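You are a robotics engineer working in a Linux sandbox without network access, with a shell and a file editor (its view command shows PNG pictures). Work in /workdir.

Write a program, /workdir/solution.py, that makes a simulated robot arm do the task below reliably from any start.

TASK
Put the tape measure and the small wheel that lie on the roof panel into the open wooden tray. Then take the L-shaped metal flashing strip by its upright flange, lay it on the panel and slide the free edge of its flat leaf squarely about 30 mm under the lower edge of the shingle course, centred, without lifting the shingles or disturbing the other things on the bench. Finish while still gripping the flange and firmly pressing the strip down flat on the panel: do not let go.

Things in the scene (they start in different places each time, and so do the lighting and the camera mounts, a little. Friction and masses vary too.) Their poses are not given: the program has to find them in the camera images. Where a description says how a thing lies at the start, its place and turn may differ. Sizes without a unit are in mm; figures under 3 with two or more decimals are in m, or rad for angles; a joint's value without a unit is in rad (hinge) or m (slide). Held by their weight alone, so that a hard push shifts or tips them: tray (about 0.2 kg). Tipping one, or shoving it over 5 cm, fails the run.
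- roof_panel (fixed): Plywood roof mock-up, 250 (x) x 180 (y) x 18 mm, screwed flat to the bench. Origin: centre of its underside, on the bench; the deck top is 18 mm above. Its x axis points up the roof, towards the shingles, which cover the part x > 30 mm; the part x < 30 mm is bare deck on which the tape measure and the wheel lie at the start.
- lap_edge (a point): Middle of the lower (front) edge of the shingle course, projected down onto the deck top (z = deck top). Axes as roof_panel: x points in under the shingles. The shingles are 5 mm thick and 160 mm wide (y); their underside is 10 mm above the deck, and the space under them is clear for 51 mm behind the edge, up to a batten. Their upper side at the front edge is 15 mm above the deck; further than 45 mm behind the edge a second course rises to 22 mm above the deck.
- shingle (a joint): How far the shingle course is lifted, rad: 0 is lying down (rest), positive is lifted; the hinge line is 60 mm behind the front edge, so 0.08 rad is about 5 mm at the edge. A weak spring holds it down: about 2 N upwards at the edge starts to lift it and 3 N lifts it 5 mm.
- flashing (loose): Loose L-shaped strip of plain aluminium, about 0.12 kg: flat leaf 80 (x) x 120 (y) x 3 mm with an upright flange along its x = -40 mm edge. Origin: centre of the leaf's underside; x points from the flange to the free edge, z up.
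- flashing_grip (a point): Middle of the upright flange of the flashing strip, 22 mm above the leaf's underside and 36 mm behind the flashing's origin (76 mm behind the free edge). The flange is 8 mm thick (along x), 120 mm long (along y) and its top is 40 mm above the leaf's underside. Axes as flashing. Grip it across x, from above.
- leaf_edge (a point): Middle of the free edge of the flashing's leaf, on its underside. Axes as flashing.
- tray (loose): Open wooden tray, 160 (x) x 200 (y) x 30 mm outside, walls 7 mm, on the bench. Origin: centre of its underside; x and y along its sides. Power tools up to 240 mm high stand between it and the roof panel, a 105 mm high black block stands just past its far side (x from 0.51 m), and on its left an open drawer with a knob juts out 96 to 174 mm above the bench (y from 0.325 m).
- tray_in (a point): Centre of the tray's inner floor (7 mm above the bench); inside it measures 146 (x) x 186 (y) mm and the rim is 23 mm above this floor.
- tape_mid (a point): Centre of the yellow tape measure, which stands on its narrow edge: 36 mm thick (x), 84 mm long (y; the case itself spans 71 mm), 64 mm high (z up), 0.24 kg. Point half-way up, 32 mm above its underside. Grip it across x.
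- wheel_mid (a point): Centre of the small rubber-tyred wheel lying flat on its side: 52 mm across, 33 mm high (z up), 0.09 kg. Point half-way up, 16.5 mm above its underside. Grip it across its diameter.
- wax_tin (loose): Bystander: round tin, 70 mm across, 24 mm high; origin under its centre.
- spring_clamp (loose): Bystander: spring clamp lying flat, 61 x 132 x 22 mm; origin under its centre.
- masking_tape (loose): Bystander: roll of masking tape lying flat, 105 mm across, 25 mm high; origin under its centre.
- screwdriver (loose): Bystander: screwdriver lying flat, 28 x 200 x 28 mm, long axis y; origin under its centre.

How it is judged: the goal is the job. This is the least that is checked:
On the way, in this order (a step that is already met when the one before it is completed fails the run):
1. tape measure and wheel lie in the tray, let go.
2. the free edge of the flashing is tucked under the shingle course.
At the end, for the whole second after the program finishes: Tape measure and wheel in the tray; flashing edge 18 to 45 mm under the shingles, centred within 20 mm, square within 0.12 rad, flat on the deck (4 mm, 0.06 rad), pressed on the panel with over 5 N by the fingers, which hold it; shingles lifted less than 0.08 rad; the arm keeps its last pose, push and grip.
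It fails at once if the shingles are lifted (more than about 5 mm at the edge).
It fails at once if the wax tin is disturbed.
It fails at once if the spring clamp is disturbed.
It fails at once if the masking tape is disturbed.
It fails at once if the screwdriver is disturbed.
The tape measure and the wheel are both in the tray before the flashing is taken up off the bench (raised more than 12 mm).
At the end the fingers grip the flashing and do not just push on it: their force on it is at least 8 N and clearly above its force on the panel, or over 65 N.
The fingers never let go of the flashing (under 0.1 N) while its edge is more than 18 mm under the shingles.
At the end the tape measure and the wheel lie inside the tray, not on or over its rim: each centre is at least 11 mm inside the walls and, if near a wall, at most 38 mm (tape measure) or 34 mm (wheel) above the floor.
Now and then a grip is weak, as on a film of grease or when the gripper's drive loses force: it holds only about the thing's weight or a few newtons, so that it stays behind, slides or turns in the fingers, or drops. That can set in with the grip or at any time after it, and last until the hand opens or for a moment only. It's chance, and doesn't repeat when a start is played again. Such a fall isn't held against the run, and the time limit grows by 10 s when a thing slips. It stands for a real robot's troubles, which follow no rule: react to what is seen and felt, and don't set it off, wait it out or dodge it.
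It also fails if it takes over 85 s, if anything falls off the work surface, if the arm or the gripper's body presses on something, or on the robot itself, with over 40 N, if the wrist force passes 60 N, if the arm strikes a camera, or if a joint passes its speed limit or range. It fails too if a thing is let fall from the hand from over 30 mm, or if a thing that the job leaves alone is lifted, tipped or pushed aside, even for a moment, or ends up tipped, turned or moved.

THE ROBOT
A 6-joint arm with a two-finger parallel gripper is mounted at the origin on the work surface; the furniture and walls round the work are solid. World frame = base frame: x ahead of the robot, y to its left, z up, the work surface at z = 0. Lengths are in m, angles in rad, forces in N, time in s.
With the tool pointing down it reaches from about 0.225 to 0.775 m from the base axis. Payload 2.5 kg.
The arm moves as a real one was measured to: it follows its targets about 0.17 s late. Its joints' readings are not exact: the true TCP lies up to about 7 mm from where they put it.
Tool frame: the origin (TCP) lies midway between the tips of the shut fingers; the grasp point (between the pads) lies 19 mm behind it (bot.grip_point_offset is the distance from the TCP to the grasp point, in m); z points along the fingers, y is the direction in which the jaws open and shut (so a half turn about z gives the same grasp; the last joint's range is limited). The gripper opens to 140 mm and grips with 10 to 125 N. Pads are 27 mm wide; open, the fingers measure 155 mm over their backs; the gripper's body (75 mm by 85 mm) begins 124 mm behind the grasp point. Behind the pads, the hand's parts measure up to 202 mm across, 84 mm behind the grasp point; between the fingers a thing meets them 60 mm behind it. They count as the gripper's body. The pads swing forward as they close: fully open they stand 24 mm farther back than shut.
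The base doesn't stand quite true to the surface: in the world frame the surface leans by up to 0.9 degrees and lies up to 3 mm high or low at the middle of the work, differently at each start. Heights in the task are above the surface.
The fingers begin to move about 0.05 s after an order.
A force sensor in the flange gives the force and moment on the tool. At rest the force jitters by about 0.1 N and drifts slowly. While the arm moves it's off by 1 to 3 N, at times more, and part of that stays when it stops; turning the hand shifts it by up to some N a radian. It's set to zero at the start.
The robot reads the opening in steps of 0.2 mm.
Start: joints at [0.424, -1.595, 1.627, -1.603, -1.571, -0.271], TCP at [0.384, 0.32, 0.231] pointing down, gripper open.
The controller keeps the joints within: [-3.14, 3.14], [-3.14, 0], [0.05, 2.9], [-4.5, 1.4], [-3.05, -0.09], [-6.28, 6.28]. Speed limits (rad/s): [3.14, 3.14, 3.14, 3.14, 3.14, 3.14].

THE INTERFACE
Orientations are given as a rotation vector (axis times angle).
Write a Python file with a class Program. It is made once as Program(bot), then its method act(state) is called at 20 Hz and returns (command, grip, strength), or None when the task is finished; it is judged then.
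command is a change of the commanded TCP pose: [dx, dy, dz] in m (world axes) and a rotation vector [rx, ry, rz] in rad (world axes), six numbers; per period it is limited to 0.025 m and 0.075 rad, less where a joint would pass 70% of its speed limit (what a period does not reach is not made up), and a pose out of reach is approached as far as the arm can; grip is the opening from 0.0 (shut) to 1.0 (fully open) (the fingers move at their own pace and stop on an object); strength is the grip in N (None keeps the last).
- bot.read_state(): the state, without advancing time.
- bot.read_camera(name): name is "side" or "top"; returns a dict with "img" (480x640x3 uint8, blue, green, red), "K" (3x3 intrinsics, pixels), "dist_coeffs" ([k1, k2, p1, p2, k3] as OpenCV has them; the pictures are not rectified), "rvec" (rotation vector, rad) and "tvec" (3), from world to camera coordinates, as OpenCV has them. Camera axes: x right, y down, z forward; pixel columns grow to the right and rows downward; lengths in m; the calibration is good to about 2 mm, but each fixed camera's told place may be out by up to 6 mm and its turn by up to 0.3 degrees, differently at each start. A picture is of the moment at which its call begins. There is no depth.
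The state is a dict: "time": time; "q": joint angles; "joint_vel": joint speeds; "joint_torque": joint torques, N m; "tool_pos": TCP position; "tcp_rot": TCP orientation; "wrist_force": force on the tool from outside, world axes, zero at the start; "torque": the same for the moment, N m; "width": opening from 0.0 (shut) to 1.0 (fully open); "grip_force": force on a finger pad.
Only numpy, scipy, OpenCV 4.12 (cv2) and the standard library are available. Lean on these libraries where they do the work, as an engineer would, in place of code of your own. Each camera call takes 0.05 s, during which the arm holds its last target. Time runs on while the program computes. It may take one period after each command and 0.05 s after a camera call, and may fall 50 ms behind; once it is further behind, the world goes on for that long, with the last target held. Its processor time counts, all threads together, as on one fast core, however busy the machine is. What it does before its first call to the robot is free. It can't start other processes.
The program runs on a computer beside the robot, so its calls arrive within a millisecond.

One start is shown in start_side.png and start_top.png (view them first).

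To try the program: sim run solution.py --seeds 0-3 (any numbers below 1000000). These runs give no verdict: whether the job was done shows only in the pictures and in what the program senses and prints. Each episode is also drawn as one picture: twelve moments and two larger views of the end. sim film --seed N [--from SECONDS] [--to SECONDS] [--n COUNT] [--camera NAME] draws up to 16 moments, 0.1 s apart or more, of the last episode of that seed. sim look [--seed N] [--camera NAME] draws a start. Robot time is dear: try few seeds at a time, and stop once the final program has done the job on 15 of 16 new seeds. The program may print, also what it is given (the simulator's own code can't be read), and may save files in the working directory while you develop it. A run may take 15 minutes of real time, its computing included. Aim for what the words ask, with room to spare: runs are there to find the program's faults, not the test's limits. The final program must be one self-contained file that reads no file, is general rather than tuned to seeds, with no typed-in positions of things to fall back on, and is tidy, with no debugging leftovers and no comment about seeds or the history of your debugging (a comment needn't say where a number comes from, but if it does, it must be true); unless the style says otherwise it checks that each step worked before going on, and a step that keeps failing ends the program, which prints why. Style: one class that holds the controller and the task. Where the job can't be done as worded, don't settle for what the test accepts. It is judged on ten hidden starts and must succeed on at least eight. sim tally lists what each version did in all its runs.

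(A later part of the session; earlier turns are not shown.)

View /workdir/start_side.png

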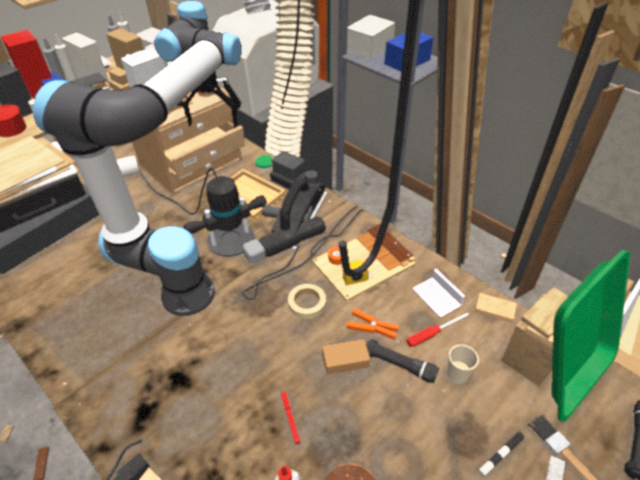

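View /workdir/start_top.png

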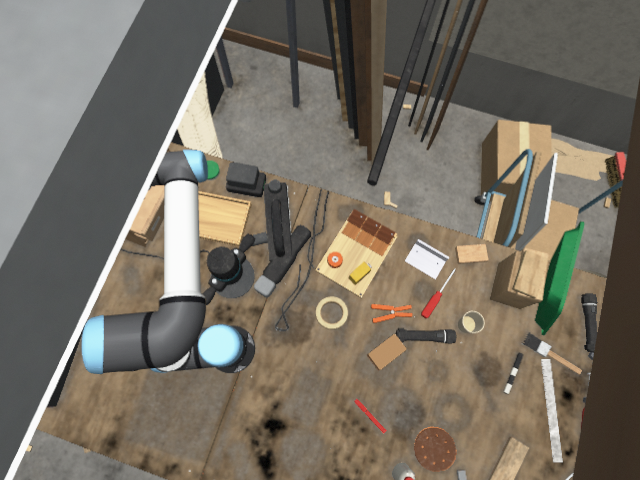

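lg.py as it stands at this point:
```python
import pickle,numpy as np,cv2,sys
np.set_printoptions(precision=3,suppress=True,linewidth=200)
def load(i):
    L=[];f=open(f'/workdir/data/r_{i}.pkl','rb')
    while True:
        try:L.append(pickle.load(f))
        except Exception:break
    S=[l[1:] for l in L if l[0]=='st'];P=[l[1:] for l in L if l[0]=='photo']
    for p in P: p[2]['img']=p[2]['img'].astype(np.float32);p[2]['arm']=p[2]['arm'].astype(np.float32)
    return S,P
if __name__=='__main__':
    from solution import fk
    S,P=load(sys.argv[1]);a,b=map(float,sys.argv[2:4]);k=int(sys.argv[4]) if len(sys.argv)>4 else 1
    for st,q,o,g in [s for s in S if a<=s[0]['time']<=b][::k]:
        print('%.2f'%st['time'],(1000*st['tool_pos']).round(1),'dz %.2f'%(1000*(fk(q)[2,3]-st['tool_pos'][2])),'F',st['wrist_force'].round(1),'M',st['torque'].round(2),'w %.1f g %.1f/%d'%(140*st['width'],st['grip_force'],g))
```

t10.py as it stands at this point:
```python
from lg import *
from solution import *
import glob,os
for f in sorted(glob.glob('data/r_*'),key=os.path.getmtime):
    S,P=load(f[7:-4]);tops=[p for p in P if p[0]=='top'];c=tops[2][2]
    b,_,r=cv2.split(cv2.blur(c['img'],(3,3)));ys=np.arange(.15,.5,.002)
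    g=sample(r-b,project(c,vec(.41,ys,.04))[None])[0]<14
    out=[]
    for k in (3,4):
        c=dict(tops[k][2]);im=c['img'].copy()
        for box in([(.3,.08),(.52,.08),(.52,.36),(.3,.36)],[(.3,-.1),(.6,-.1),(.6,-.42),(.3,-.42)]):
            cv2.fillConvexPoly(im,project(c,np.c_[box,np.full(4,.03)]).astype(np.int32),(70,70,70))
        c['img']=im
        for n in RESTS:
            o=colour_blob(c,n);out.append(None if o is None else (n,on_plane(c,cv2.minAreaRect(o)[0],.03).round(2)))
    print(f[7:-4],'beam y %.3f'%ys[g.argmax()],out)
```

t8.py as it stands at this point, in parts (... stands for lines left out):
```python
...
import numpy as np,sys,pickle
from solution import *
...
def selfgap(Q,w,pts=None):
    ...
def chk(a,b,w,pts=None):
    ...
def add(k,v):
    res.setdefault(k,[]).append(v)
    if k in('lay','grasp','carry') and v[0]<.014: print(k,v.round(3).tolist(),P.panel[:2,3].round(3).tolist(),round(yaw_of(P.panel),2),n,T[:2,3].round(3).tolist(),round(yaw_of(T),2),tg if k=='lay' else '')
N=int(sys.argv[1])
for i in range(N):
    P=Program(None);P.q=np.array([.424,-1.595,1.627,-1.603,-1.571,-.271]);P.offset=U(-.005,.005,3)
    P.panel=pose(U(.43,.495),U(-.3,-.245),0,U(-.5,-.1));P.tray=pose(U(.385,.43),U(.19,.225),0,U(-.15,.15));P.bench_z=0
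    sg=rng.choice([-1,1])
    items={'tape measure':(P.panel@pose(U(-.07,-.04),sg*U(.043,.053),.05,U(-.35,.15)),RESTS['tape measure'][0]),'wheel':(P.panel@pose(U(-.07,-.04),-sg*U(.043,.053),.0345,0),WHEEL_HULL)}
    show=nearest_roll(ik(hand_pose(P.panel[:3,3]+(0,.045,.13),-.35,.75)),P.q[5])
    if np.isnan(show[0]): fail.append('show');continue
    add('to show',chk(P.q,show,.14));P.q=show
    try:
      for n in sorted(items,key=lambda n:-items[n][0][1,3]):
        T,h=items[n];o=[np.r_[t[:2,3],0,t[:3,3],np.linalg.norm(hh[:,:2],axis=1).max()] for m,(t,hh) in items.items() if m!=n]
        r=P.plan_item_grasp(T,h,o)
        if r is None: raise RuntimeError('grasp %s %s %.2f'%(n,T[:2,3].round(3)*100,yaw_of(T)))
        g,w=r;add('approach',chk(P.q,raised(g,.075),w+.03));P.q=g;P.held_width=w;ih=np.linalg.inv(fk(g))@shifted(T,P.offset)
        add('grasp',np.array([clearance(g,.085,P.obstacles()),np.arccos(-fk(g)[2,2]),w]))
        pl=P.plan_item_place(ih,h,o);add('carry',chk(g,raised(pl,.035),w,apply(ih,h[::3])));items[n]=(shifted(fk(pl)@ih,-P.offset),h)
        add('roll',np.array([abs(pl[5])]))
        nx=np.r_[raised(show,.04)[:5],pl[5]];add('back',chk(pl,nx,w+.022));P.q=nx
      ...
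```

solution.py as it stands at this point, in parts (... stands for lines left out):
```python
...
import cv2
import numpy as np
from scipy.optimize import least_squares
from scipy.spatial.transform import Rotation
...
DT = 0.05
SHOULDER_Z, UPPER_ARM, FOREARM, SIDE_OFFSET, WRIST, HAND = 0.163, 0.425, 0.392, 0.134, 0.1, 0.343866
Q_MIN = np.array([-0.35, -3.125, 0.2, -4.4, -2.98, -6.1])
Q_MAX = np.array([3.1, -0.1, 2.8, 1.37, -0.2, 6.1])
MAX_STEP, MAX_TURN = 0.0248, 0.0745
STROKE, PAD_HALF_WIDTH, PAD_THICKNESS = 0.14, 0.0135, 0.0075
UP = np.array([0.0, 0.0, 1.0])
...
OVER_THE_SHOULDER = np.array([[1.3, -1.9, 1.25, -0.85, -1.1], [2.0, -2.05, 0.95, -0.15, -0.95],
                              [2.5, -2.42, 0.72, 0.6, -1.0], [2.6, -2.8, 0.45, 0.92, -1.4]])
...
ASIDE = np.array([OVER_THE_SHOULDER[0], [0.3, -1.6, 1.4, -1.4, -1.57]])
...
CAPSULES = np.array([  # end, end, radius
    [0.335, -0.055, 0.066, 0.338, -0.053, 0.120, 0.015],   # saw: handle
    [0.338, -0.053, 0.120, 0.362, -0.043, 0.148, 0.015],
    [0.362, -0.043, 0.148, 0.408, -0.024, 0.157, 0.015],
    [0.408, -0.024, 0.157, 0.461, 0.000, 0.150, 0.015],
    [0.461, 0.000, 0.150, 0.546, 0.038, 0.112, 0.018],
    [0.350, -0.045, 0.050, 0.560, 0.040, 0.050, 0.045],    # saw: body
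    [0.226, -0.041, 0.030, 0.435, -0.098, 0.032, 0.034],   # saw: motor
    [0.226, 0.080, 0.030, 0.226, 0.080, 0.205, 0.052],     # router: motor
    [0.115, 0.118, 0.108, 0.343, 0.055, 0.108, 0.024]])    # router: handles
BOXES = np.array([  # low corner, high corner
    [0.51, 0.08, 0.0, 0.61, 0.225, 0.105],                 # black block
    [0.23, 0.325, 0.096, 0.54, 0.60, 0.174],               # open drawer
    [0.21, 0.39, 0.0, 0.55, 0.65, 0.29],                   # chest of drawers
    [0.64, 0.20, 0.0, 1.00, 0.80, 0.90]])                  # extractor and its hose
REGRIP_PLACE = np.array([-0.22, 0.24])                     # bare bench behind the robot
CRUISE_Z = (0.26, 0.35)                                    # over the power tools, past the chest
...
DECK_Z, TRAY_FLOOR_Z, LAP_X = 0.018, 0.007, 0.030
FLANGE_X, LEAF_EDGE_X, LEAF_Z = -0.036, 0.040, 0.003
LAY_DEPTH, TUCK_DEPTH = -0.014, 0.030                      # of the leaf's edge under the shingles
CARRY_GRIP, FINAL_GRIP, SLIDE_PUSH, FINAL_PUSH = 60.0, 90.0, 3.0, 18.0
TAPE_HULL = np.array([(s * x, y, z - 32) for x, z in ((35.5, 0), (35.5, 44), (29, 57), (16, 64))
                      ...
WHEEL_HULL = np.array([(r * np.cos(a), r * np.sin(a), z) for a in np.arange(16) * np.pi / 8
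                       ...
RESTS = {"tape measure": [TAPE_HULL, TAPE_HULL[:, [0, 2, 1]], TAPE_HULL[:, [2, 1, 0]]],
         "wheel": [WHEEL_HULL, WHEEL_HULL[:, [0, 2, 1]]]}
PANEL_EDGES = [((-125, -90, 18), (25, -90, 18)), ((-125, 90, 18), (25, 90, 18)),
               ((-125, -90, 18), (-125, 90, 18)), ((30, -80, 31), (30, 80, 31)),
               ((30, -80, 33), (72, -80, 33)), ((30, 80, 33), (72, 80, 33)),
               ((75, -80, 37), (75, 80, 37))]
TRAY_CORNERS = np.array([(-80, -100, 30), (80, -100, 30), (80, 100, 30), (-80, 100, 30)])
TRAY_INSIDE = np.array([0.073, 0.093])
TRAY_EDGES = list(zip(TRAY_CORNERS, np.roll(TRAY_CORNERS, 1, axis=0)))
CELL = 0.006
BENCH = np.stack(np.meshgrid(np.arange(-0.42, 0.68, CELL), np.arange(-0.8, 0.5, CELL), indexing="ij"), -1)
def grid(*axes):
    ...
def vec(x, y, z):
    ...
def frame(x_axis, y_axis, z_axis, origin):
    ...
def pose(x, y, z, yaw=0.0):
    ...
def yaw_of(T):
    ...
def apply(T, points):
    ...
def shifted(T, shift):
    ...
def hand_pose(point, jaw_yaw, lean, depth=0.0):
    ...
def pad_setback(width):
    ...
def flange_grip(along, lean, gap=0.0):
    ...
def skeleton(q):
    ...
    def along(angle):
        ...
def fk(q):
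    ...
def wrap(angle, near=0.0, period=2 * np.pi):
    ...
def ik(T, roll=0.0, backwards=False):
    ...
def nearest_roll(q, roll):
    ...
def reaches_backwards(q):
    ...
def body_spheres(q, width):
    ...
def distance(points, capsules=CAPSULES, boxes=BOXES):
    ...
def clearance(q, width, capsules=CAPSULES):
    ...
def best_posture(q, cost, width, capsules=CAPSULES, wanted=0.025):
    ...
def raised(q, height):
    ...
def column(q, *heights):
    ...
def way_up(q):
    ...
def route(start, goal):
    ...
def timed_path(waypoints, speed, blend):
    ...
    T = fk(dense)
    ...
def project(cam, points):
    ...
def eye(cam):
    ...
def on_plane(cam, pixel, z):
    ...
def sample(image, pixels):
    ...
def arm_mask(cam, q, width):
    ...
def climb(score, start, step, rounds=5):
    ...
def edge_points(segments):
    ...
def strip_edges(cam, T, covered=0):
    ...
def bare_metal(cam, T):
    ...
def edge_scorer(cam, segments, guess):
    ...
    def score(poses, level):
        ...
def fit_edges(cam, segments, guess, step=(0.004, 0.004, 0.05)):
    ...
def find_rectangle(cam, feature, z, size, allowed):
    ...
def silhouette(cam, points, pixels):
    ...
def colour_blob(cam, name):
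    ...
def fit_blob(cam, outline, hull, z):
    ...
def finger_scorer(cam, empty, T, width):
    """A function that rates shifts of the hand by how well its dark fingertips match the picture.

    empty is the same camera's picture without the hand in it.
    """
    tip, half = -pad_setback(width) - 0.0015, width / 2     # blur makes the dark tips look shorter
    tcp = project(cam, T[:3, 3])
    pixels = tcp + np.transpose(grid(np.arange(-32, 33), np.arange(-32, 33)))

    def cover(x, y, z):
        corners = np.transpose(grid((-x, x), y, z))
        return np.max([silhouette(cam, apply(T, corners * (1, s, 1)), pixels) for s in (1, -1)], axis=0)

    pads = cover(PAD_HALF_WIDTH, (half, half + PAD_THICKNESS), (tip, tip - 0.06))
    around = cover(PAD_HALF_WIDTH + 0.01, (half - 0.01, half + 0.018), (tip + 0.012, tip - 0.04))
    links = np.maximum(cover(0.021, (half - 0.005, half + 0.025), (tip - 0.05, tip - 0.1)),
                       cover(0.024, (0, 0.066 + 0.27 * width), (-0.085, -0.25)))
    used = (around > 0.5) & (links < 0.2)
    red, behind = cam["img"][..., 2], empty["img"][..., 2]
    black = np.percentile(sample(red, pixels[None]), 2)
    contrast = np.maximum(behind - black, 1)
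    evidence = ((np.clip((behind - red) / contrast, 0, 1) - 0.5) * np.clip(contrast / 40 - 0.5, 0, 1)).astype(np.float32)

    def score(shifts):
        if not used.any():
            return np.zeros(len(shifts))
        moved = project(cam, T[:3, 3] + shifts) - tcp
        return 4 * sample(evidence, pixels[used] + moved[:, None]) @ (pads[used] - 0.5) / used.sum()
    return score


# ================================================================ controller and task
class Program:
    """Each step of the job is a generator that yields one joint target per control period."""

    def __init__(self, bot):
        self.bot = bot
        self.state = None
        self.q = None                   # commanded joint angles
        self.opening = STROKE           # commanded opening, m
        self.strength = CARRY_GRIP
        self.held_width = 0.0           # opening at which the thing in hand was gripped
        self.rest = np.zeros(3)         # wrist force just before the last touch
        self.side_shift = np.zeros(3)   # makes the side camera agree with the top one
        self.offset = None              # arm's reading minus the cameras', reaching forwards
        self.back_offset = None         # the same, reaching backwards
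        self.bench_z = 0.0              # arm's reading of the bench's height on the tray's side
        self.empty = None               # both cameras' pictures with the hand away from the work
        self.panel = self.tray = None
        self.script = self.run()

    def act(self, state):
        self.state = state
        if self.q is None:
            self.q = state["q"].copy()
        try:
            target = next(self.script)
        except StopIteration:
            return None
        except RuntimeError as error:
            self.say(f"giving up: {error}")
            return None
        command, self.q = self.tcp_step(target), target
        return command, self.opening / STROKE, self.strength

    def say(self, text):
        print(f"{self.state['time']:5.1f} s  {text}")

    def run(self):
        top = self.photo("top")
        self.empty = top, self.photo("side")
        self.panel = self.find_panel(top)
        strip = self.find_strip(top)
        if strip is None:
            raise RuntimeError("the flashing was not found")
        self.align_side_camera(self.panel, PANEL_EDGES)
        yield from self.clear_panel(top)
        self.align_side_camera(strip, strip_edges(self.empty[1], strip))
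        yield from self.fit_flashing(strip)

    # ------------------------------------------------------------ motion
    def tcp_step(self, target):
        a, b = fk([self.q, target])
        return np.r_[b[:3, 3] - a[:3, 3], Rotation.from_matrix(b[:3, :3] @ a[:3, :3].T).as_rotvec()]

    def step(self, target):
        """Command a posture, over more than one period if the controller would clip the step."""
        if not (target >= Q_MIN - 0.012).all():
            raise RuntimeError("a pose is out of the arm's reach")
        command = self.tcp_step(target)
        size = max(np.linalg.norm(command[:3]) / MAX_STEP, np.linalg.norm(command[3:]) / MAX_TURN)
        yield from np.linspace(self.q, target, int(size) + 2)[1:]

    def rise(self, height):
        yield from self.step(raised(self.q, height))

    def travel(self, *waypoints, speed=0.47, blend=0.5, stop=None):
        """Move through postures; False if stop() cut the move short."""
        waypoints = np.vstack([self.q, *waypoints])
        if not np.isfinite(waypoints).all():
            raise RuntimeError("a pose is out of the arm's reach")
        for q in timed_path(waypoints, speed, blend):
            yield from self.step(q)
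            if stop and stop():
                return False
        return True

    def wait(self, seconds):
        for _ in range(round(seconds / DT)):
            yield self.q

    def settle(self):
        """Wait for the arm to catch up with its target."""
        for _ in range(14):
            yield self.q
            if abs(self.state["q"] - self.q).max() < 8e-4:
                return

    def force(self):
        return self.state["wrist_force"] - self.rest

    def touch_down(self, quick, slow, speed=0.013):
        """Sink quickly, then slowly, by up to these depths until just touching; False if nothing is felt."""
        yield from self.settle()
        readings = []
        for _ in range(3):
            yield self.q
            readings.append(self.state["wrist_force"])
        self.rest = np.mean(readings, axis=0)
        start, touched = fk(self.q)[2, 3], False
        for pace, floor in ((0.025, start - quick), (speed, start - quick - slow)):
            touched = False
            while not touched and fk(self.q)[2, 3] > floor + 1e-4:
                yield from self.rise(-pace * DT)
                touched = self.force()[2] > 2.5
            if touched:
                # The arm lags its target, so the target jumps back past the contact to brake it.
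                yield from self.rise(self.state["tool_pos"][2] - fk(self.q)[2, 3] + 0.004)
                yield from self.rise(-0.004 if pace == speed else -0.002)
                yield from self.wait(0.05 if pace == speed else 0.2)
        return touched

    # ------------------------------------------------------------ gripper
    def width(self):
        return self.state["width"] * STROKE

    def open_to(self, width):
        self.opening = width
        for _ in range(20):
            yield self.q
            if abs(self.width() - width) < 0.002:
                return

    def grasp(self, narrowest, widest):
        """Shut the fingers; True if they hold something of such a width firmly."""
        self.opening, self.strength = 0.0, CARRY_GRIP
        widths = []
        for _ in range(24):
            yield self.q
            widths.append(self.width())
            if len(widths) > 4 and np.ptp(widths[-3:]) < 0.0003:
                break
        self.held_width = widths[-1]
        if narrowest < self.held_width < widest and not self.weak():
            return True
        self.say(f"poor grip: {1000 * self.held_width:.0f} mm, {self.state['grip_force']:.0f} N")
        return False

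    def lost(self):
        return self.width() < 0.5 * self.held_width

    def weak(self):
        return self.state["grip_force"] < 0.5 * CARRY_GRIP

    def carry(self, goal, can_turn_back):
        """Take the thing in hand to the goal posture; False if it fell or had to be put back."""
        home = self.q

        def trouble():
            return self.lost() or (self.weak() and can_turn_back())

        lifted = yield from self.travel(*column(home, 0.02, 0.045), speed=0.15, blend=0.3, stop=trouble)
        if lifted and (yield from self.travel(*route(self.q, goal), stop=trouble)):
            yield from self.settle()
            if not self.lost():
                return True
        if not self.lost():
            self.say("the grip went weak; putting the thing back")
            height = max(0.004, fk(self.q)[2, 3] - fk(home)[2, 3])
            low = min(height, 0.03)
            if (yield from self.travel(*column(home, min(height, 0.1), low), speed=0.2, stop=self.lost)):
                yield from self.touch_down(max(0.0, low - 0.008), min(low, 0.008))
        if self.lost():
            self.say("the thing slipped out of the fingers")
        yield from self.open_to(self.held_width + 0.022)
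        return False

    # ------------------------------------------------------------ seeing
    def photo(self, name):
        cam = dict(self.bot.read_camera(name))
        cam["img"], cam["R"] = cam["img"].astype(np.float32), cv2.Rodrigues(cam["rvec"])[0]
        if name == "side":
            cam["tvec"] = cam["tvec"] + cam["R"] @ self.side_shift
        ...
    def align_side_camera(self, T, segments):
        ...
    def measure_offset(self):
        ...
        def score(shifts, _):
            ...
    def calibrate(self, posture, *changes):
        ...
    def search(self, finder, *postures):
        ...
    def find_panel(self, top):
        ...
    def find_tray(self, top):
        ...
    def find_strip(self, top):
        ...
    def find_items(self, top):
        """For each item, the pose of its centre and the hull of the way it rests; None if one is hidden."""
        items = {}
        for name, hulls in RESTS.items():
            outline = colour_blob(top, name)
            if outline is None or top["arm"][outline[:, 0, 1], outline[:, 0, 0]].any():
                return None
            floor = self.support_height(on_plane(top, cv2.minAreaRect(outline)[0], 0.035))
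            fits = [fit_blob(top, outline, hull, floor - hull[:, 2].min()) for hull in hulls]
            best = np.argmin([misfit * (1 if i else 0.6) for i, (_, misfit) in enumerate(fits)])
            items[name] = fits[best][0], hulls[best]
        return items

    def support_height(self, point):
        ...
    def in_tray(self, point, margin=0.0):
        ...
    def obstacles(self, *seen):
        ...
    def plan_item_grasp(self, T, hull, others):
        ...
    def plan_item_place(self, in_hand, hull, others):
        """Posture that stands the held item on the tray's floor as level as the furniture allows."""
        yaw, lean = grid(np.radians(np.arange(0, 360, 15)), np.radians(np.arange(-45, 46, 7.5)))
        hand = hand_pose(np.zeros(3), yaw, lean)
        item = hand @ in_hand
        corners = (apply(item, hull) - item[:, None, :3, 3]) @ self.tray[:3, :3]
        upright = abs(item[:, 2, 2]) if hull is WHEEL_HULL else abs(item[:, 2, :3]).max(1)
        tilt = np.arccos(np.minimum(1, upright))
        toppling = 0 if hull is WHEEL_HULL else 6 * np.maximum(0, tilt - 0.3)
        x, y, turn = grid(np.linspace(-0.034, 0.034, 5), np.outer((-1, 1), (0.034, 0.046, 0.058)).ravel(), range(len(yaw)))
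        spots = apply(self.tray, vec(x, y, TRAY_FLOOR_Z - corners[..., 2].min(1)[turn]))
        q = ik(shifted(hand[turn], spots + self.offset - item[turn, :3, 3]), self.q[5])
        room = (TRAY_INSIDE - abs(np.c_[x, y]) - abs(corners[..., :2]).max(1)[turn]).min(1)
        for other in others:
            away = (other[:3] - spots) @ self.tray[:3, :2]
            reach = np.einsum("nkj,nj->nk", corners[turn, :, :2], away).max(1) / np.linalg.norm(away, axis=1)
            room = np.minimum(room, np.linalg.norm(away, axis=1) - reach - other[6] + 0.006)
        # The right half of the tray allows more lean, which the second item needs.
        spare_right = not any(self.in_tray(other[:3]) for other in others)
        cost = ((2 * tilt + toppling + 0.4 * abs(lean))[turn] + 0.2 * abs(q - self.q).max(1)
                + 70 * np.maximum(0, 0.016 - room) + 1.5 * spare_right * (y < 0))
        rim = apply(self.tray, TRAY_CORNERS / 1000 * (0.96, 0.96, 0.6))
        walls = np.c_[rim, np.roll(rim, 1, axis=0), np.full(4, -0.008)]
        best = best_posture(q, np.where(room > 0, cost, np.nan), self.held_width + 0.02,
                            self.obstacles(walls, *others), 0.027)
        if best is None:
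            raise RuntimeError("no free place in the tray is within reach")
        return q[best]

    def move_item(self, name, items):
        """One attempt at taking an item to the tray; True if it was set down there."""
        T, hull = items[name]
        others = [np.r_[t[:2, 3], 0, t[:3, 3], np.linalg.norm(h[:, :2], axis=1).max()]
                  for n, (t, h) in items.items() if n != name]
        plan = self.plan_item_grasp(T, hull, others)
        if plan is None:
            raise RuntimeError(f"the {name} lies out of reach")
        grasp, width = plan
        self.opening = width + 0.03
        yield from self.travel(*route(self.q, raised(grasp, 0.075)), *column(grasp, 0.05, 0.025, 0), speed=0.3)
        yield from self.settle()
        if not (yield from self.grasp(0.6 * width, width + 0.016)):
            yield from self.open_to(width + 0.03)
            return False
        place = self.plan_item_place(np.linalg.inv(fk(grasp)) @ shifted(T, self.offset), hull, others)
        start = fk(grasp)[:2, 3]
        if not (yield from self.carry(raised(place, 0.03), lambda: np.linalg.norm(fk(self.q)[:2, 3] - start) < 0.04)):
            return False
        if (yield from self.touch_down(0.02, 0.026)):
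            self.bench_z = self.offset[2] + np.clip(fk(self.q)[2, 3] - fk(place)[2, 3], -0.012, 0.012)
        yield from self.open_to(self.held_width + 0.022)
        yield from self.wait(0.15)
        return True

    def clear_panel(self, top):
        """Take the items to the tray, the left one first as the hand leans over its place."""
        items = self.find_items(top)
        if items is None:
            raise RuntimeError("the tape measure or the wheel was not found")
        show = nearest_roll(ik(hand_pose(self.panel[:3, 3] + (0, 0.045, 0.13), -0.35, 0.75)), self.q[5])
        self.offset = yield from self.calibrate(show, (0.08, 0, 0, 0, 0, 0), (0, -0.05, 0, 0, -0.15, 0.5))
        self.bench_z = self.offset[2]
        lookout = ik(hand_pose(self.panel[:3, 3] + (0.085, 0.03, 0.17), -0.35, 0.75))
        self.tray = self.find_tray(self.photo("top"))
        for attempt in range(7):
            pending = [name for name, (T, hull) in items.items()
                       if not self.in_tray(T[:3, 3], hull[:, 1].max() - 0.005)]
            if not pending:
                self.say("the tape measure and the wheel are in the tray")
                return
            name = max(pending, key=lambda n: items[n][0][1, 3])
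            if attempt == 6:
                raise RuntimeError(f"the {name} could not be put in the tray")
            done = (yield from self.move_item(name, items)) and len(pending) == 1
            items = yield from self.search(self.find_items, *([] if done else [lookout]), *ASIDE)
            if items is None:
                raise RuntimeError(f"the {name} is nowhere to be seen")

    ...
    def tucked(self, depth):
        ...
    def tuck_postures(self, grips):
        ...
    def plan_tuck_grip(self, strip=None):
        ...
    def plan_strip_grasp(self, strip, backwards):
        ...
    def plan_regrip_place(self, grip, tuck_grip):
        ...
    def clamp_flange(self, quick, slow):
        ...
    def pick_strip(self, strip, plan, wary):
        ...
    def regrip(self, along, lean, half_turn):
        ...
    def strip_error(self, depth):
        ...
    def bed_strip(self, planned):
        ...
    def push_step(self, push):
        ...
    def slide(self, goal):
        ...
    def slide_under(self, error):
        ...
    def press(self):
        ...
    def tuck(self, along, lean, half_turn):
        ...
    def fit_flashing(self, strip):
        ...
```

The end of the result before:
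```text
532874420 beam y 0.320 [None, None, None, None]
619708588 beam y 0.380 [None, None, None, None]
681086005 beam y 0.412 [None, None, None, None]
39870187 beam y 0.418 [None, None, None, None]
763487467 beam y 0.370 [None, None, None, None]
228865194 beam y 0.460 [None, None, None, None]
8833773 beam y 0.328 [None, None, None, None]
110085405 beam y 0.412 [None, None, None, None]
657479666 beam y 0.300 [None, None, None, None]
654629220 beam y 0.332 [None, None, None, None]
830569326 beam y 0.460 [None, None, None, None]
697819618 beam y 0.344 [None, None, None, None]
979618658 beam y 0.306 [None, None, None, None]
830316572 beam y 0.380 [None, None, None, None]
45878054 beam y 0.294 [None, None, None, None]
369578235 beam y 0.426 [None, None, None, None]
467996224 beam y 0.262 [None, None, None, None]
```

```bash
cd /workdir && python3 - <<'E'
s=open('solution.py').read()
def rep(a,b):
    global s
    assert s.count(a)==1,a
    s=s.replace(a,b)
rep('''        self.panel = self.tray = None
''','''        self.panel = self.tray = None
        self.set_down = {}              # items that were felt to land on the tray's floor
''')
rep('''            outline = colour_blob(top, name)
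            if outline is None or''','''            outline = colour_blob(top, name)
            if outline is None and name in self.set_down:   # an overhead beam can hide the tray's left end
                items[name] = self.set_down[name]
                continue
            if outline is None or''')
rep('''        grasp, width = plan
        self.opening = width + 0.03
''','''        grasp, width = plan
        self.set_down.pop(name, None)
        self.opening = width + 0.03
''')
rep('''        place = self.plan_item_place(np.linalg.inv(fk(grasp)) @ shifted(T, self.offset), hull, others)
''','''        in_hand = np.linalg.inv(fk(grasp)) @ shifted(T, self.offset)
        place = self.plan_item_place(in_hand, hull, others)
''')
rep('''        if (yield from self.touch_down(0.02, 0.026)):
            self.bench_z = self.offset[2] + np.clip(fk(self.q)[2, 3] - fk(place)[2, 3], -0.012, 0.012)
''','''        touched = yield from self.touch_down(0.02, 0.026)
        height = fk(self.q)[2, 3] - fk(place)[2, 3]
        if touched and abs(height) < 0.014:
            self.bench_z = self.offset[2] + height
            self.set_down[name] = shifted(fk(self.q) @ in_hand, -self.offset), hull
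''')
rep('''"""One attempt at taking an item to the tray; True if it was set down there."""''','''"""One attempt at taking an item to the tray; True if it was let go there."""''')
open('solution.py','w').write(s)
t=open('t8.py').read()
t=t.replace("nx=np.r_[raised(show,.04)[:5],pl[5]]","nx=np.r_[ik(hand_pose(P.panel[:3,3]+(.085,.03,.17),-.35,.75))[:5],pl[5]]").replace("U(.19,.225)","U(.175,.245)")
open('t8.py','w').write(t)
E
OMP_NUM_THREADS=1 python3 t8.py 60 5
```

```text
lay [0.013] [0.434, -0.249] -0.23 wheel [0.361, -0.28] -0.23 (np.float64(0.01), np.float64(0.7504915783575618))
lay [0.011] [0.453, -0.294] -0.14 wheel [0.391, -0.333] -0.14 (np.float64(0.045), np.float64(0.8203047484373349))
carry [0.012, 0.056, 0.035, 0.051, 0.003, 3.3] [0.447, -0.275] -0.21 tape measure [0.368, -0.308] -0.09 
carry [0.013, 0.072, 0.029, 0.038, 0.002, 3.55] [0.433, -0.297] -0.47 wheel [0.371, -0.32] -0.47 
lay [0.013] [0.431, -0.26] -0.2 wheel [0.376, -0.3] -0.2 (np.float64(0.034999999999999996), np.float64(0.7155849933176751))
carry [0.008, 0.006, 0.07, 0.034, 0.018, 3.55] [0.435, -0.266] -0.38 wheel [0.393, -0.193] -0.38 
lay [0.01] [0.441, -0.27] -0.16 wheel [0.388, -0.307] -0.16 (np.float64(0.024999999999999998), np.float64(0.7853981633974483))
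grasp [0.008, 1.274, 0.078] [0.432, -0.291] -0.18 tape measure [0.379, -0.333] -0.28 
carry [0.009, 0.05, 0.027, 0.058, 0.0, 3.25] [0.432, -0.291] -0.18 tape measure [0.379, -0.333] -0.28 
lay [0.007] [0.432, -0.291] -0.18 tape measure [0.379, -0.333] -0.28 (np.float64(0.045), np.float64(0.8203047484373349))
path columns: furniture gap, load gap, self gap, lowest tcp, joint margin, seconds
to show   60 min [-0.004  1.     0.059  0.13   0.022  2.2  ] max [-0.004  1.     0.059  0.13   0.141  2.35 ]
approach  119 min [0.048 1.    0.027 0.103 0.    0.55 ] max [0.1   1.    0.059 0.134 0.027 3.2  ]
grasp     119 min [0.008 0.524 0.051] max [0.054 1.326 0.079]
carry     119 min [0.008 0.006 0.027 0.028 0.    2.3  ] max [0.048 0.078 0.078 0.06  0.027 4.05 ]
roll      119 min [0.403] max [5.077]
back      119 min [0.005 1.    0.059 0.008 0.008 2.   ] max [0.048 1.    0.059 0.036 0.146 2.6  ]
aside     59 min [0.018 1.    0.078 0.011 0.022 2.45 ] max [0.048 1.    0.153 0.036 0.835 2.7  ]
over      59 min [0.103 1.    0.042 0.096 0.1   3.95 ] max [0.167 1.    0.054 0.096 0.1   4.05 ]
to strip  59 min [0.094 1.    0.033 0.077 0.086 1.   ] max [0.167 1.    0.054 0.082 0.1   2.15 ]
pick      59 min [ 0.    -0.358 -3.107  0.286] max [ 0.01   0.323 -3.055  0.4  ]
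nearby    59 min [0.078 1.    0.035 0.003 0.019 0.85 ] max [0.113 1.    0.054 0.008 0.071 1.1  ]
return    59 min [0.078 0.227 0.035 0.003 0.019 4.85 ] max [0.161 0.325 0.074 0.008 0.071 5.   ]
swing     59 min [0.048 2.541 2.448 0.01  0.628] max [0.069 2.792 2.694 0.045 0.89 ]
to deck   59 min [0.038 0.033 0.048 0.02  0.016 3.9  ] max [0.068 0.044 0.069 0.023 0.034 4.2  ]
lay       59 min [0.007] max [0.056]
1
RuntimeError('grasp tape measure [ 37.3 -34. ] -0.34')
/workdir/solution.py:805: RuntimeWarning: invalid value encountered in divide
  reach = np.einsum("nkj,nj->nk", corners[turn, :, :2], away).max(1) / np.linalg.norm(away, axis=1)
```

```bash
cd /workdir && python3 - <<'E'
s=open('solution.py').read()
a='''        for other in others:
            away ='''
b='''        radius = np.linalg.norm(corners[..., :2], axis=-1).max(1)[turn]
        room = np.minimum(room, distance(vec(*spots.T[:2], 0.1)) - radius)      # on the way down
        for other in others:
            away ='''
assert s.count(a)==1
s=s.replace(a,b);open('solution.py','w').write(s)
E
OMP_NUM_THREADS=1 python3 t8.py 60 5 2>&1 | grep -E "^carry|Error"; sim run dev.py --seeds 20,22,25 | grep -v drawn
```

```text
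carry [0.012, 0.056, 0.035, 0.051, 0.003, 3.3] [0.447, -0.275] -0.21 tape measure [0.368, -0.308] -0.09 
carry [0.013, 0.072, 0.029, 0.038, 0.002, 3.55] [0.433, -0.297] -0.47 wheel [0.371, -0.32] -0.47 
carry [0.009, 0.05, 0.027, 0.058, 0.0, 3.25] [0.432, -0.291] -0.18 tape measure [0.379, -0.333] -0.28 
carry     119 min [0.009 0.02  0.027 0.028 0.    2.3  ] max [0.048 0.078 0.078 0.06  0.027 4.05 ]
RuntimeError('grasp tape measure [ 37.3 -34. ] -0.34')
seed 20: ran (80.63 s, 0.88 s of it while the program computed)
  peaks (forces smoothed over 0.04 s; joint_speed as a share of its limit): {'wrist_N': 17.83, 'joint_speed': 0.46}
  printed:
    log 885222639
      3.1 s    offset [6.5 6.  1.8]
      5.0 s    grasp 67.5 mm, lean 38, clearance 33
     11.4 s    touch True after 36.2 of 20+26
     23.5 s    grasp 47.0 mm, lean 63, clearance 21
     23.7 s  the grip went weak; putting the thing back
     24.9 s    touch False after 7.1 of 0+7
     35.9 s    grasp 47.0 mm, lean 63, clearance 23
     41.5 s    touch True after 33.5 of 20+26
     44.5 s  the tape measure and the wheel are in the tray
     49.0 s    offset [ 0.5 10.5  1.8]
     54.1 s    touch True after 11.3 of 0+22
     54.4 s    grasp 6.2 mm, lean 0, clearance 125
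     64.0 s    touch True after 57.9 of 30+50
     66.9 s    touch True after 6.6 of 0+50
     67.3 s    grasp 6.5 mm, lean 44, clearance 286
     74.2 s    touch True after 33.8 of 30+20
     74.6 s    strip error [1.3 0.9] 0.008
     75.5 s    touch True after 3.1 of 0+19
     75.8 s    grasp 6.3 mm, lean 44, clearance 37
     75.9 s    strip error [2.6 1.8] -0.002
     78.0 s    strip error [-2.1  0.2] 0.031
     78.0 s  the edge is 28 mm under the shingles, 0 mm off centre, 0.03 rad off square
     79.3 s  pressing with 17 N, gripping with 90 N
seed 22: ran (79.85 s, 0.95 s of it while the program computed)
  peaks (forces smoothed over 0.04 s; joint_speed as a share of its limit): {'wrist_N': 21.41, 'joint_speed': 0.49}
  printed:
    log 817369626
      3.0 s    offset [6.5 5.5 0.5]
      4.9 s    grasp 67.5 mm, lean 42, clearance 35
     11.0 s    touch True after 33.0 of 20+26
     16.6 s    grasp 47.9 mm, lean 72, clearance 25
     21.9 s    touch True after 30.9 of 20+26
     24.9 s  the tape measure and the wheel are in the tray
     29.3 s    offset [ 2.8  8.  -3. ]
     33.9 s    touch True after 11.7 of 0+22
     34.1 s    grasp 6.0 mm, lean 2, clearance 146
     34.4 s  the grip went weak; putting the thing back
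     35.9 s    touch False after 12.8 of 5+8
     42.4 s    touch True after 51.7 of 40+22
     42.7 s    grasp 6.0 mm, lean 2, clearance 146
     51.7 s    touch True after 50.6 of 30+50
     54.6 s    touch True after 6.1 of 0+50
     55.0 s    grasp 6.5 mm, lean 48, clearance 260
     55.1 s  the grip went weak; putting the thing back
     56.1 s    touch False after 3.9 of 0+4
     65.7 s    touch True after 51.0 of 40+36
     66.1 s    grasp 6.7 mm, lean 48, clearance 255
     73.2 s    touch True after 36.4 of 30+20
     73.7 s    strip error [0.7 2.2] -0.001
     74.8 s    touch True after 2.2 of 0+17
     75.1 s    grasp 6.5 mm, lean 48, clearance 32
     75.2 s    strip error [-0.5  1.9] 0.010
     77.3 s    strip error [ 0.7 -0.1] -0.009
     77.3 s  the edge is 31 mm under the shingles, 0 mm off centre, 0.01 rad off square
     78.5 s  pressing with 17 N, gripping with 90 N
seed 25: ran (72.88 s, 0.78 s of it while the program computed)
  peaks (forces smoothed over 0.04 s; joint_speed as a share of its limit): {'wrist_N': 17.83, 'joint_speed': 0.49}
  printed:
    log 885120813
      3.0 s    offset [11.8  2.   2.5]
      4.9 s    grasp 47.0 mm, lean 42, clearance 35
     10.9 s    touch True after 34.2 of 20+26
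     16.2 s    grasp 65.5 mm, lean 63, clearance 22
     21.9 s    touch True after 34.9 of 20+26
     24.9 s  the tape measure and the wheel are in the tray
     29.3 s    offset [7.5 3.  1. ]
     34.5 s    touch True after 15.1 of 0+22
     34.8 s    grasp 6.0 mm, lean 9, clearance 124
     36.1 s  the grip went weak; putting the thing back
     39.6 s    touch False after 30.3 of 22+8
     46.6 s    touch True after 55.1 of 40+22
     46.9 s    grasp 6.0 mm, lean 9, clearance 124
     55.1 s    touch True after 39.0 of 30+50
     58.7 s    touch True after 10.6 of 0+50
     59.1 s    grasp 6.5 mm, lean 48, clearance 300
     66.2 s    touch True after 36.2 of 30+20
     66.6 s    strip error [-2.2  3.5] -0.009
     67.8 s    touch True after 2.6 of 0+17
     68.1 s    grasp 6.5 mm, lean 48, clearance 35
     68.2 s    strip error [-2.4  1.2] 0.006
     70.4 s    strip error [-1.   0.7] 0.019
     70.4 s  the edge is 29 mm under the shingles, 1 mm off centre, 0.02 rad off square
     71.6 s  pressing with 17 N, gripping with 90 N
3 run
```

```bash
cd /workdir && cat > t10.py <<'E'
from lg import *
from solution import *
import sys
S,P=load(sys.argv[1]);tiles=[]
for n,s,c in P:
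    if n=='top' and 5<s['time']<46:
        im=c['img'].astype(np.uint8).copy();cv2.drawContours(im,cv2.findContours(c['arm'].astype(np.uint8),cv2.RETR_LIST,1)[0],-1,(0,255,0),1)
        for k in RESTS:
            o=colour_blob(c,k)
            if o is not None:cv2.polylines(im,[o],True,(255,0,0))
        im=cv2.resize(im[150:370,150:430],None,fx=2.2,fy=2.2);cv2.putText(im,'%.1f'%s['time'],(5,25),0,.8,(0,0,255),2);tiles.append(im)
while len(tiles)%3:tiles.append(0*im)
cv2.imwrite('o1.png',np.vstack([np.hstack(tiles[i:i+3]) for i in range(0,len(tiles),3)]))
E
python3 t10.py 885222639; ls pics | tail
```

View /workdir/o1.png

```text
film_48_25.png
film_51_20.png
film_51_22.png
film_51_25.png
look_1.png
part_0_0.png
part_1_0.png
part_2_0.png
part_3_0.png
part_4_22.png
```

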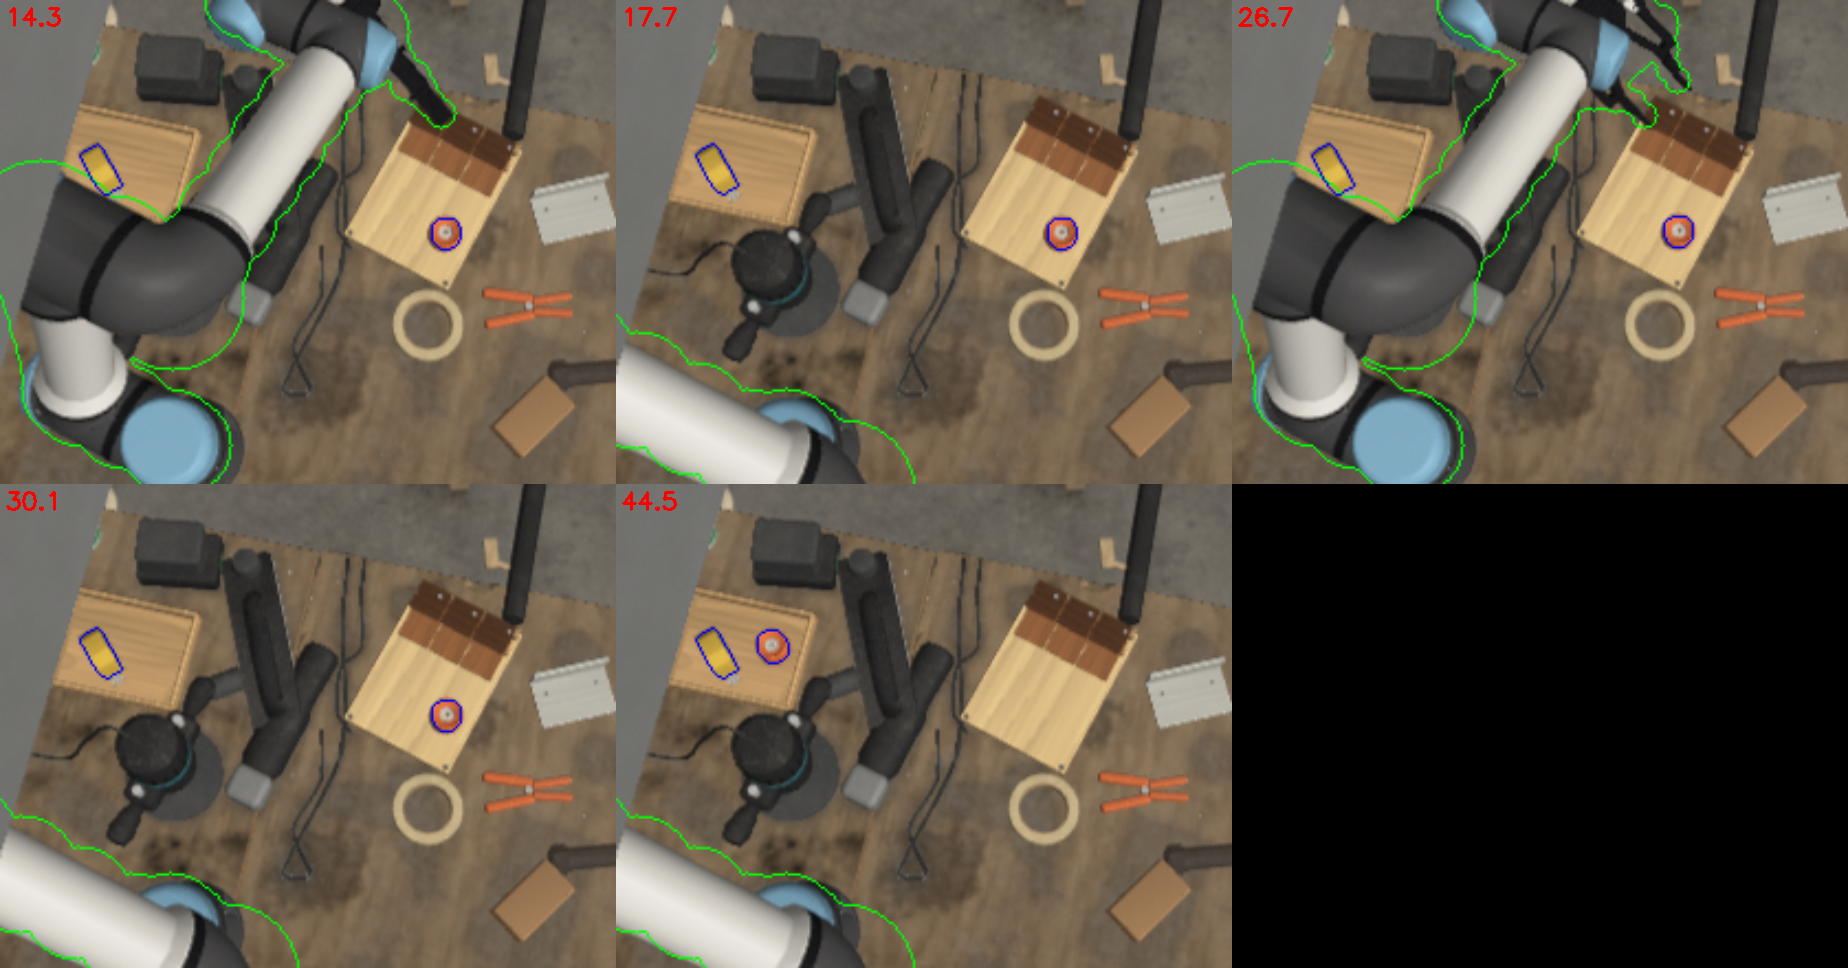

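```bash
cd /workdir && python3 - <<'E'
s=open('solution.py').read()
def rep(a,b):
    global s
    assert s.count(a)==1,a
    s=s.replace(a,b)
rep('''            if outline is None and name in self.set_down:   # an overhead beam can hide the tray's left end
                items[name] = self.set_down[name]
                continue
            if outline is None or top["arm"][outline[:, 0, 1], outline[:, 0, 0]].any():
                return None
''','''            if name in self.set_down:
                if outline is None:         # the elbow or an overhead beam can hide a part of the tray
                    items[name] = self.set_down[name]
                    continue
            elif outline is None or top["arm"][outline[:, 0, 1], outline[:, 0, 0]].any():
                return None
''')
rep("(0.085, 0.03, 0.17)","(0.055, 0.03, 0.17)")
old=s[s.index("    def carry(self"):s.index("    # ------------------------------------------------------------ seeing")]
new='''    def put_back(self, home, height):
        """Lower the weakly held thing from a height over its place, feeling for the ground."""
        low = min(height, 0.03)
        if (yield from self.travel(*column(home, min(height, 0.1), low), speed=0.2, blend=0.3, stop=self.lost)):
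            yield from self.touch_down(max(0.0, low - 0.008), min(low, 0.008))

    def carry(self, goal, can_turn_back):
        """Take the thing in hand to the goal posture; False if it was let go and must be looked for."""
        home, width = self.q, self.held_width

        def trouble():
            return self.lost() or (self.weak() and can_turn_back())

        for last_try in (False, False, True):
            lifted = yield from self.travel(*column(home, 0.02, 0.045), speed=0.15, blend=0.3, stop=trouble)
            if lifted and (yield from self.travel(*route(self.q, goal), stop=trouble)):
                yield from self.settle()
                if not self.lost():
                    return True
            height = max(0.004, fk(self.q)[2, 3] - fk(home)[2, 3])
            if not self.lost():
                self.say("the grip went weak; putting the thing back")
                yield from self.put_back(home, height)
            if self.lost():
                self.say("the thing slipped out of the fingers")
            if self.lost() or height > 0.025 or last_try:
                break
            # The thing has hardly left its place, so it is gripped again without another look.
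            yield from self.open_to(width + 0.016)
            yield from self.travel(home, speed=0.05, blend=0.15)
            if not (yield from self.grasp(0.7 * width, 1.3 * width)):
                break
        yield from self.open_to(width + 0.022)
        return False

'''
s=s.replace(old,new)
open('solution.py','w').write(s)
E
sed -i 's/(.085,.03,.17)/(.055,.03,.17)/' t8.py; OMP_NUM_THREADS=1 python3 t8.py 12 6 2>&1 | grep -E "^back|^appr|Error"; ls -t pics | head -4
```

View /workdir/pics/film_51_25.png

```text
approach  24 min [0.053 1.    0.03  0.104 0.    0.55 ] max [0.101 1.    0.059 0.133 0.023 1.8  ]
back      24 min [0.009 1.    0.059 0.008 0.046 2.   ] max [0.036 1.    0.059 0.037 0.142 2.55 ]
film_51_25.png
film_51_22.png
film_51_20.png
part_4_22.png
```

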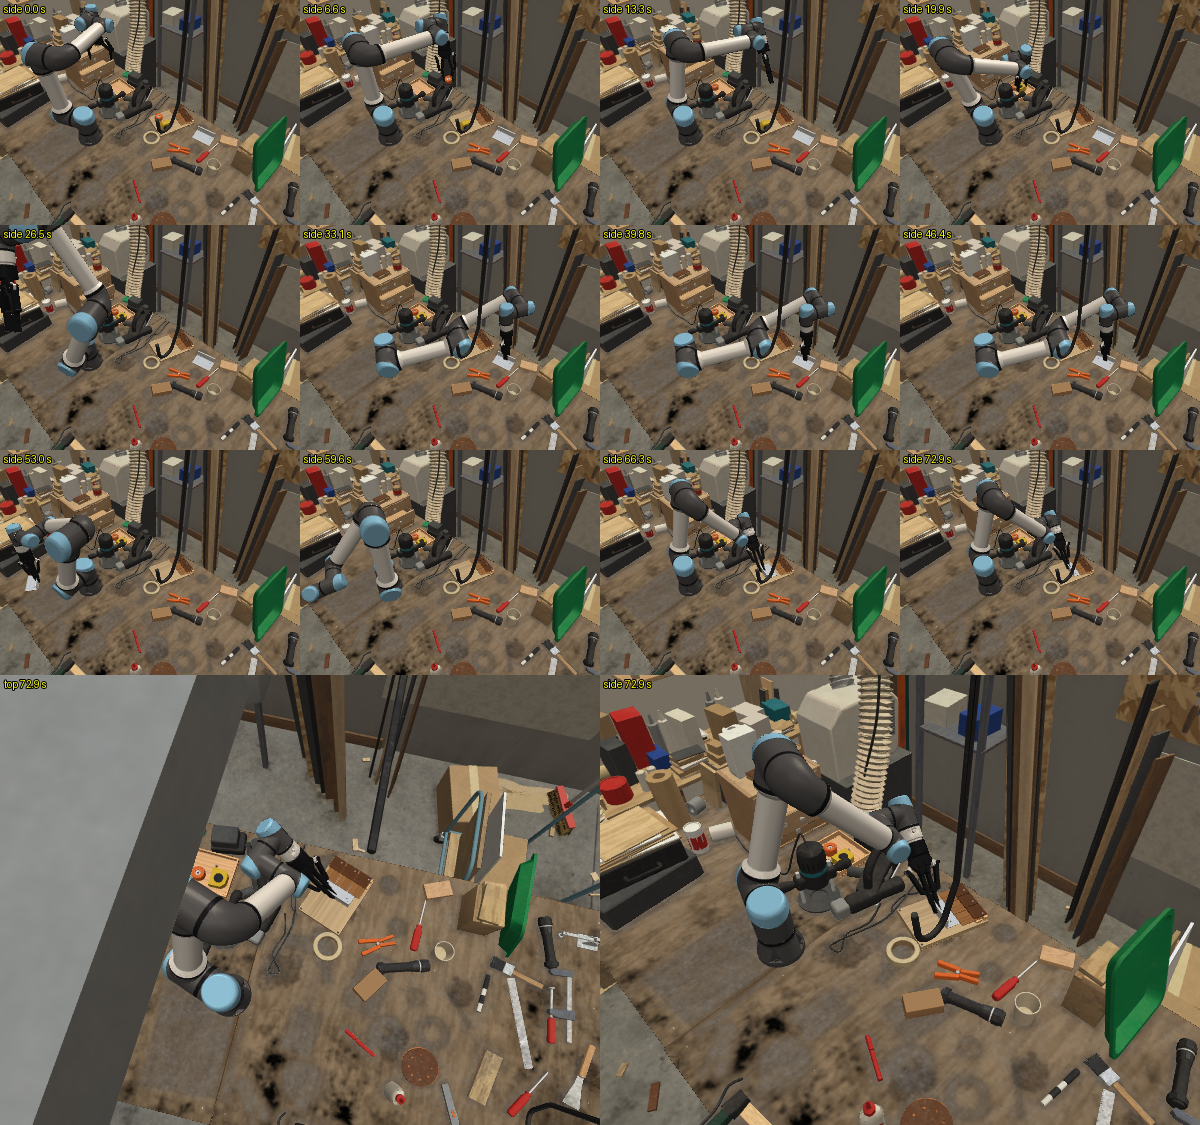

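```bash
cd /workdir && sim run dev.py --seeds 30-33 | grep -v drawn; sim tally | tail -4
```

```text
seed 30: ran (61.23 s, 0.72 s of it while the program computed)
  peaks (forces smoothed over 0.04 s; joint_speed as a share of its limit): {'wrist_N': 18.52, 'joint_speed': 0.48}
  printed:
    log 686058456
      3.0 s    offset [11.8  3.5  0.5]
      4.8 s    grasp 69.3 mm, lean 36, clearance 33
     11.0 s    touch True after 34.3 of 20+26
     16.2 s    grasp 47.7 mm, lean 58, clearance 22
     21.7 s    touch True after 32.1 of 20+26
     24.8 s  the tape measure and the wheel are in the tray
     29.2 s    offset [ 7.   5.5 -3.5]
     33.8 s    touch True after 8.3 of 0+22
     34.1 s    grasp 6.0 mm, lean 5, clearance 118
     43.9 s    touch True after 60.5 of 30+50
     46.8 s    touch True after 6.2 of 0+50
     47.2 s    grasp 6.3 mm, lean 39, clearance 269
     54.1 s    touch True after 35.6 of 30+20
     54.5 s    strip error [-0.1  4.1] 0.009
     55.8 s    touch True after 2.6 of 0+17
     56.1 s    grasp 6.2 mm, lean 39, clearance 23
     56.2 s    strip error [0.1 4.2] 0.007
     58.8 s    strip error [-0.6 -2.2] -0.025
     58.8 s  the edge is 29 mm under the shingles, 2 mm off centre, 0.03 rad off square
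     59.9 s  pressing with 17 N, gripping with 91 N
seed 31: ran (63.14 s, 0.74 s of it while the program computed)
  peaks (forces smoothed over 0.04 s; joint_speed as a share of its limit): {'wrist_N': 17.63, 'joint_speed': 0.48}
  printed:
    log 726487018
      3.1 s    offset [-2.  -0.5  6.2]
      5.0 s    grasp 47.7 mm, lean 39, clearance 46
     10.7 s    touch True after 31.0 of 20+26
     15.9 s    grasp 68.2 mm, lean 65, clearance 22
     21.7 s    touch True after 25.8 of 20+26
     24.7 s  the tape measure and the wheel are in the tray
     29.1 s    offset [-3.5 -0.2  0.2]
     34.5 s    touch True after 14.2 of 0+22
     34.8 s    grasp 6.2 mm, lean 1, clearance 137
     45.1 s    touch True after 68.3 of 30+50
     48.1 s    touch True after 6.5 of 0+50
     48.4 s    grasp 6.5 mm, lean 46, clearance 284
     55.8 s    touch True after 38.4 of 30+20
     56.2 s    strip error [0.5 4.9] -0.033
     57.6 s    touch True after 3.4 of 0+15
     57.9 s    grasp 6.5 mm, lean 46, clearance 50
     57.9 s    strip error [0.  3.2] -0.008
     60.5 s    strip error [-2.1  0.4] -0.015
     60.5 s  the edge is 28 mm under the shingles, 0 mm off centre, 0.02 rad off square
     61.8 s  pressing with 17 N, gripping with 90 N
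seed 32: ran (60.59 s, 0.69 s of it while the program computed)
  peaks (forces smoothed over 0.04 s; joint_speed as a share of its limit): {'wrist_N': 20.69, 'joint_speed': 0.48}
  printed:
    log 816986738
      2.9 s    offset [  4.2 -10.    1.5]
      5.8 s    grasp 67.9 mm, lean 29, clearance 12
     11.6 s    touch True after 31.0 of 20+26
     16.6 s    grasp 47.9 mm, lean 47, clearance 44
     21.7 s    touch True after 28.3 of 20+26
     24.7 s  the tape measure and the wheel are in the tray
     29.1 s    offset [-0. -9. -1.]
     34.2 s    touch True after 11.0 of 0+22
     34.5 s    grasp 6.2 mm, lean 0, clearance 116
     44.1 s    touch True after 57.8 of 30+50
     46.9 s    touch True after 6.3 of 0+50
     47.2 s    grasp 6.2 mm, lean 37, clearance 318
     54.1 s    touch True after 34.4 of 30+20
     54.5 s    strip error [1.1 4.5] -0.019
     55.7 s    touch True after 2.3 of 0+19
     56.0 s    grasp 6.2 mm, lean 37, clearance 38
     56.0 s    strip error [-0.2  4.4] 0.035
     58.2 s    strip error [-1.  -0.5] -0.013
     58.2 s  the edge is 29 mm under the shingles, 1 mm off centre, 0.01 rad off square
     59.3 s  pressing with 17 N, gripping with 91 N
seed 33: ran (61.18 s, 0.68 s of it while the program computed)
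  peaks (forces smoothed over 0.04 s; joint_speed as a share of its limit): {'wrist_N': 17.56, 'joint_speed': 0.49}
  printed:
    log 127300202
      3.0 s    offset [ 4.  -0.   5.5]
      4.8 s    grasp 47.4 mm, lean 35, clearance 39
     10.8 s    touch True after 33.5 of 20+26
     16.1 s    grasp 67.0 mm, lean 59, clearance 28
     21.9 s    touch True after 35.4 of 20+26
     24.9 s  the tape measure and the wheel are in the tray
     29.4 s    offset [1.  4.  1.8]
     35.0 s    touch True after 17.4 of 0+22
     35.3 s    grasp 6.0 mm, lean 4, clearance 120
     44.1 s    touch True after 46.2 of 30+50
     47.1 s    touch True after 7.0 of 0+50
     47.5 s    grasp 6.3 mm, lean 43, clearance 309
     54.9 s    touch True after 40.8 of 30+20
     55.3 s    strip error [-1.6  1.5] -0.015
     56.2 s    touch True after 2.6 of 0+12
     56.5 s    grasp 6.3 mm, lean 43, clearance 47
     56.5 s    strip error [-2.   0.8] -0.017
     58.7 s    strip error [-1.3 -0. ] 0.015
     58.7 s  the edge is 29 mm under the shingles, 0 mm off centre, 0.01 rad off square
     59.9 s  pressing with 17 N, gripping with 90 N
4 run
version 10, probe7.py: 1 runs, on seeds 7; peak wrist force 60 N, highest fall 0 mm, largest shift of a thing to be left alone 0 mm
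version 11, dev.py: 4 runs, on seeds 1,6-8; peak wrist force 43 N, highest fall 3 mm, largest shift of a thing to be left alone 0 mm
version 12, dev.py: 13 runs, on seeds 20-25,30-33; peak wrist force 61 N, highest fall 30 mm, largest shift of a thing to be left alone 30 mm
The program as it stands hasn't run.
```

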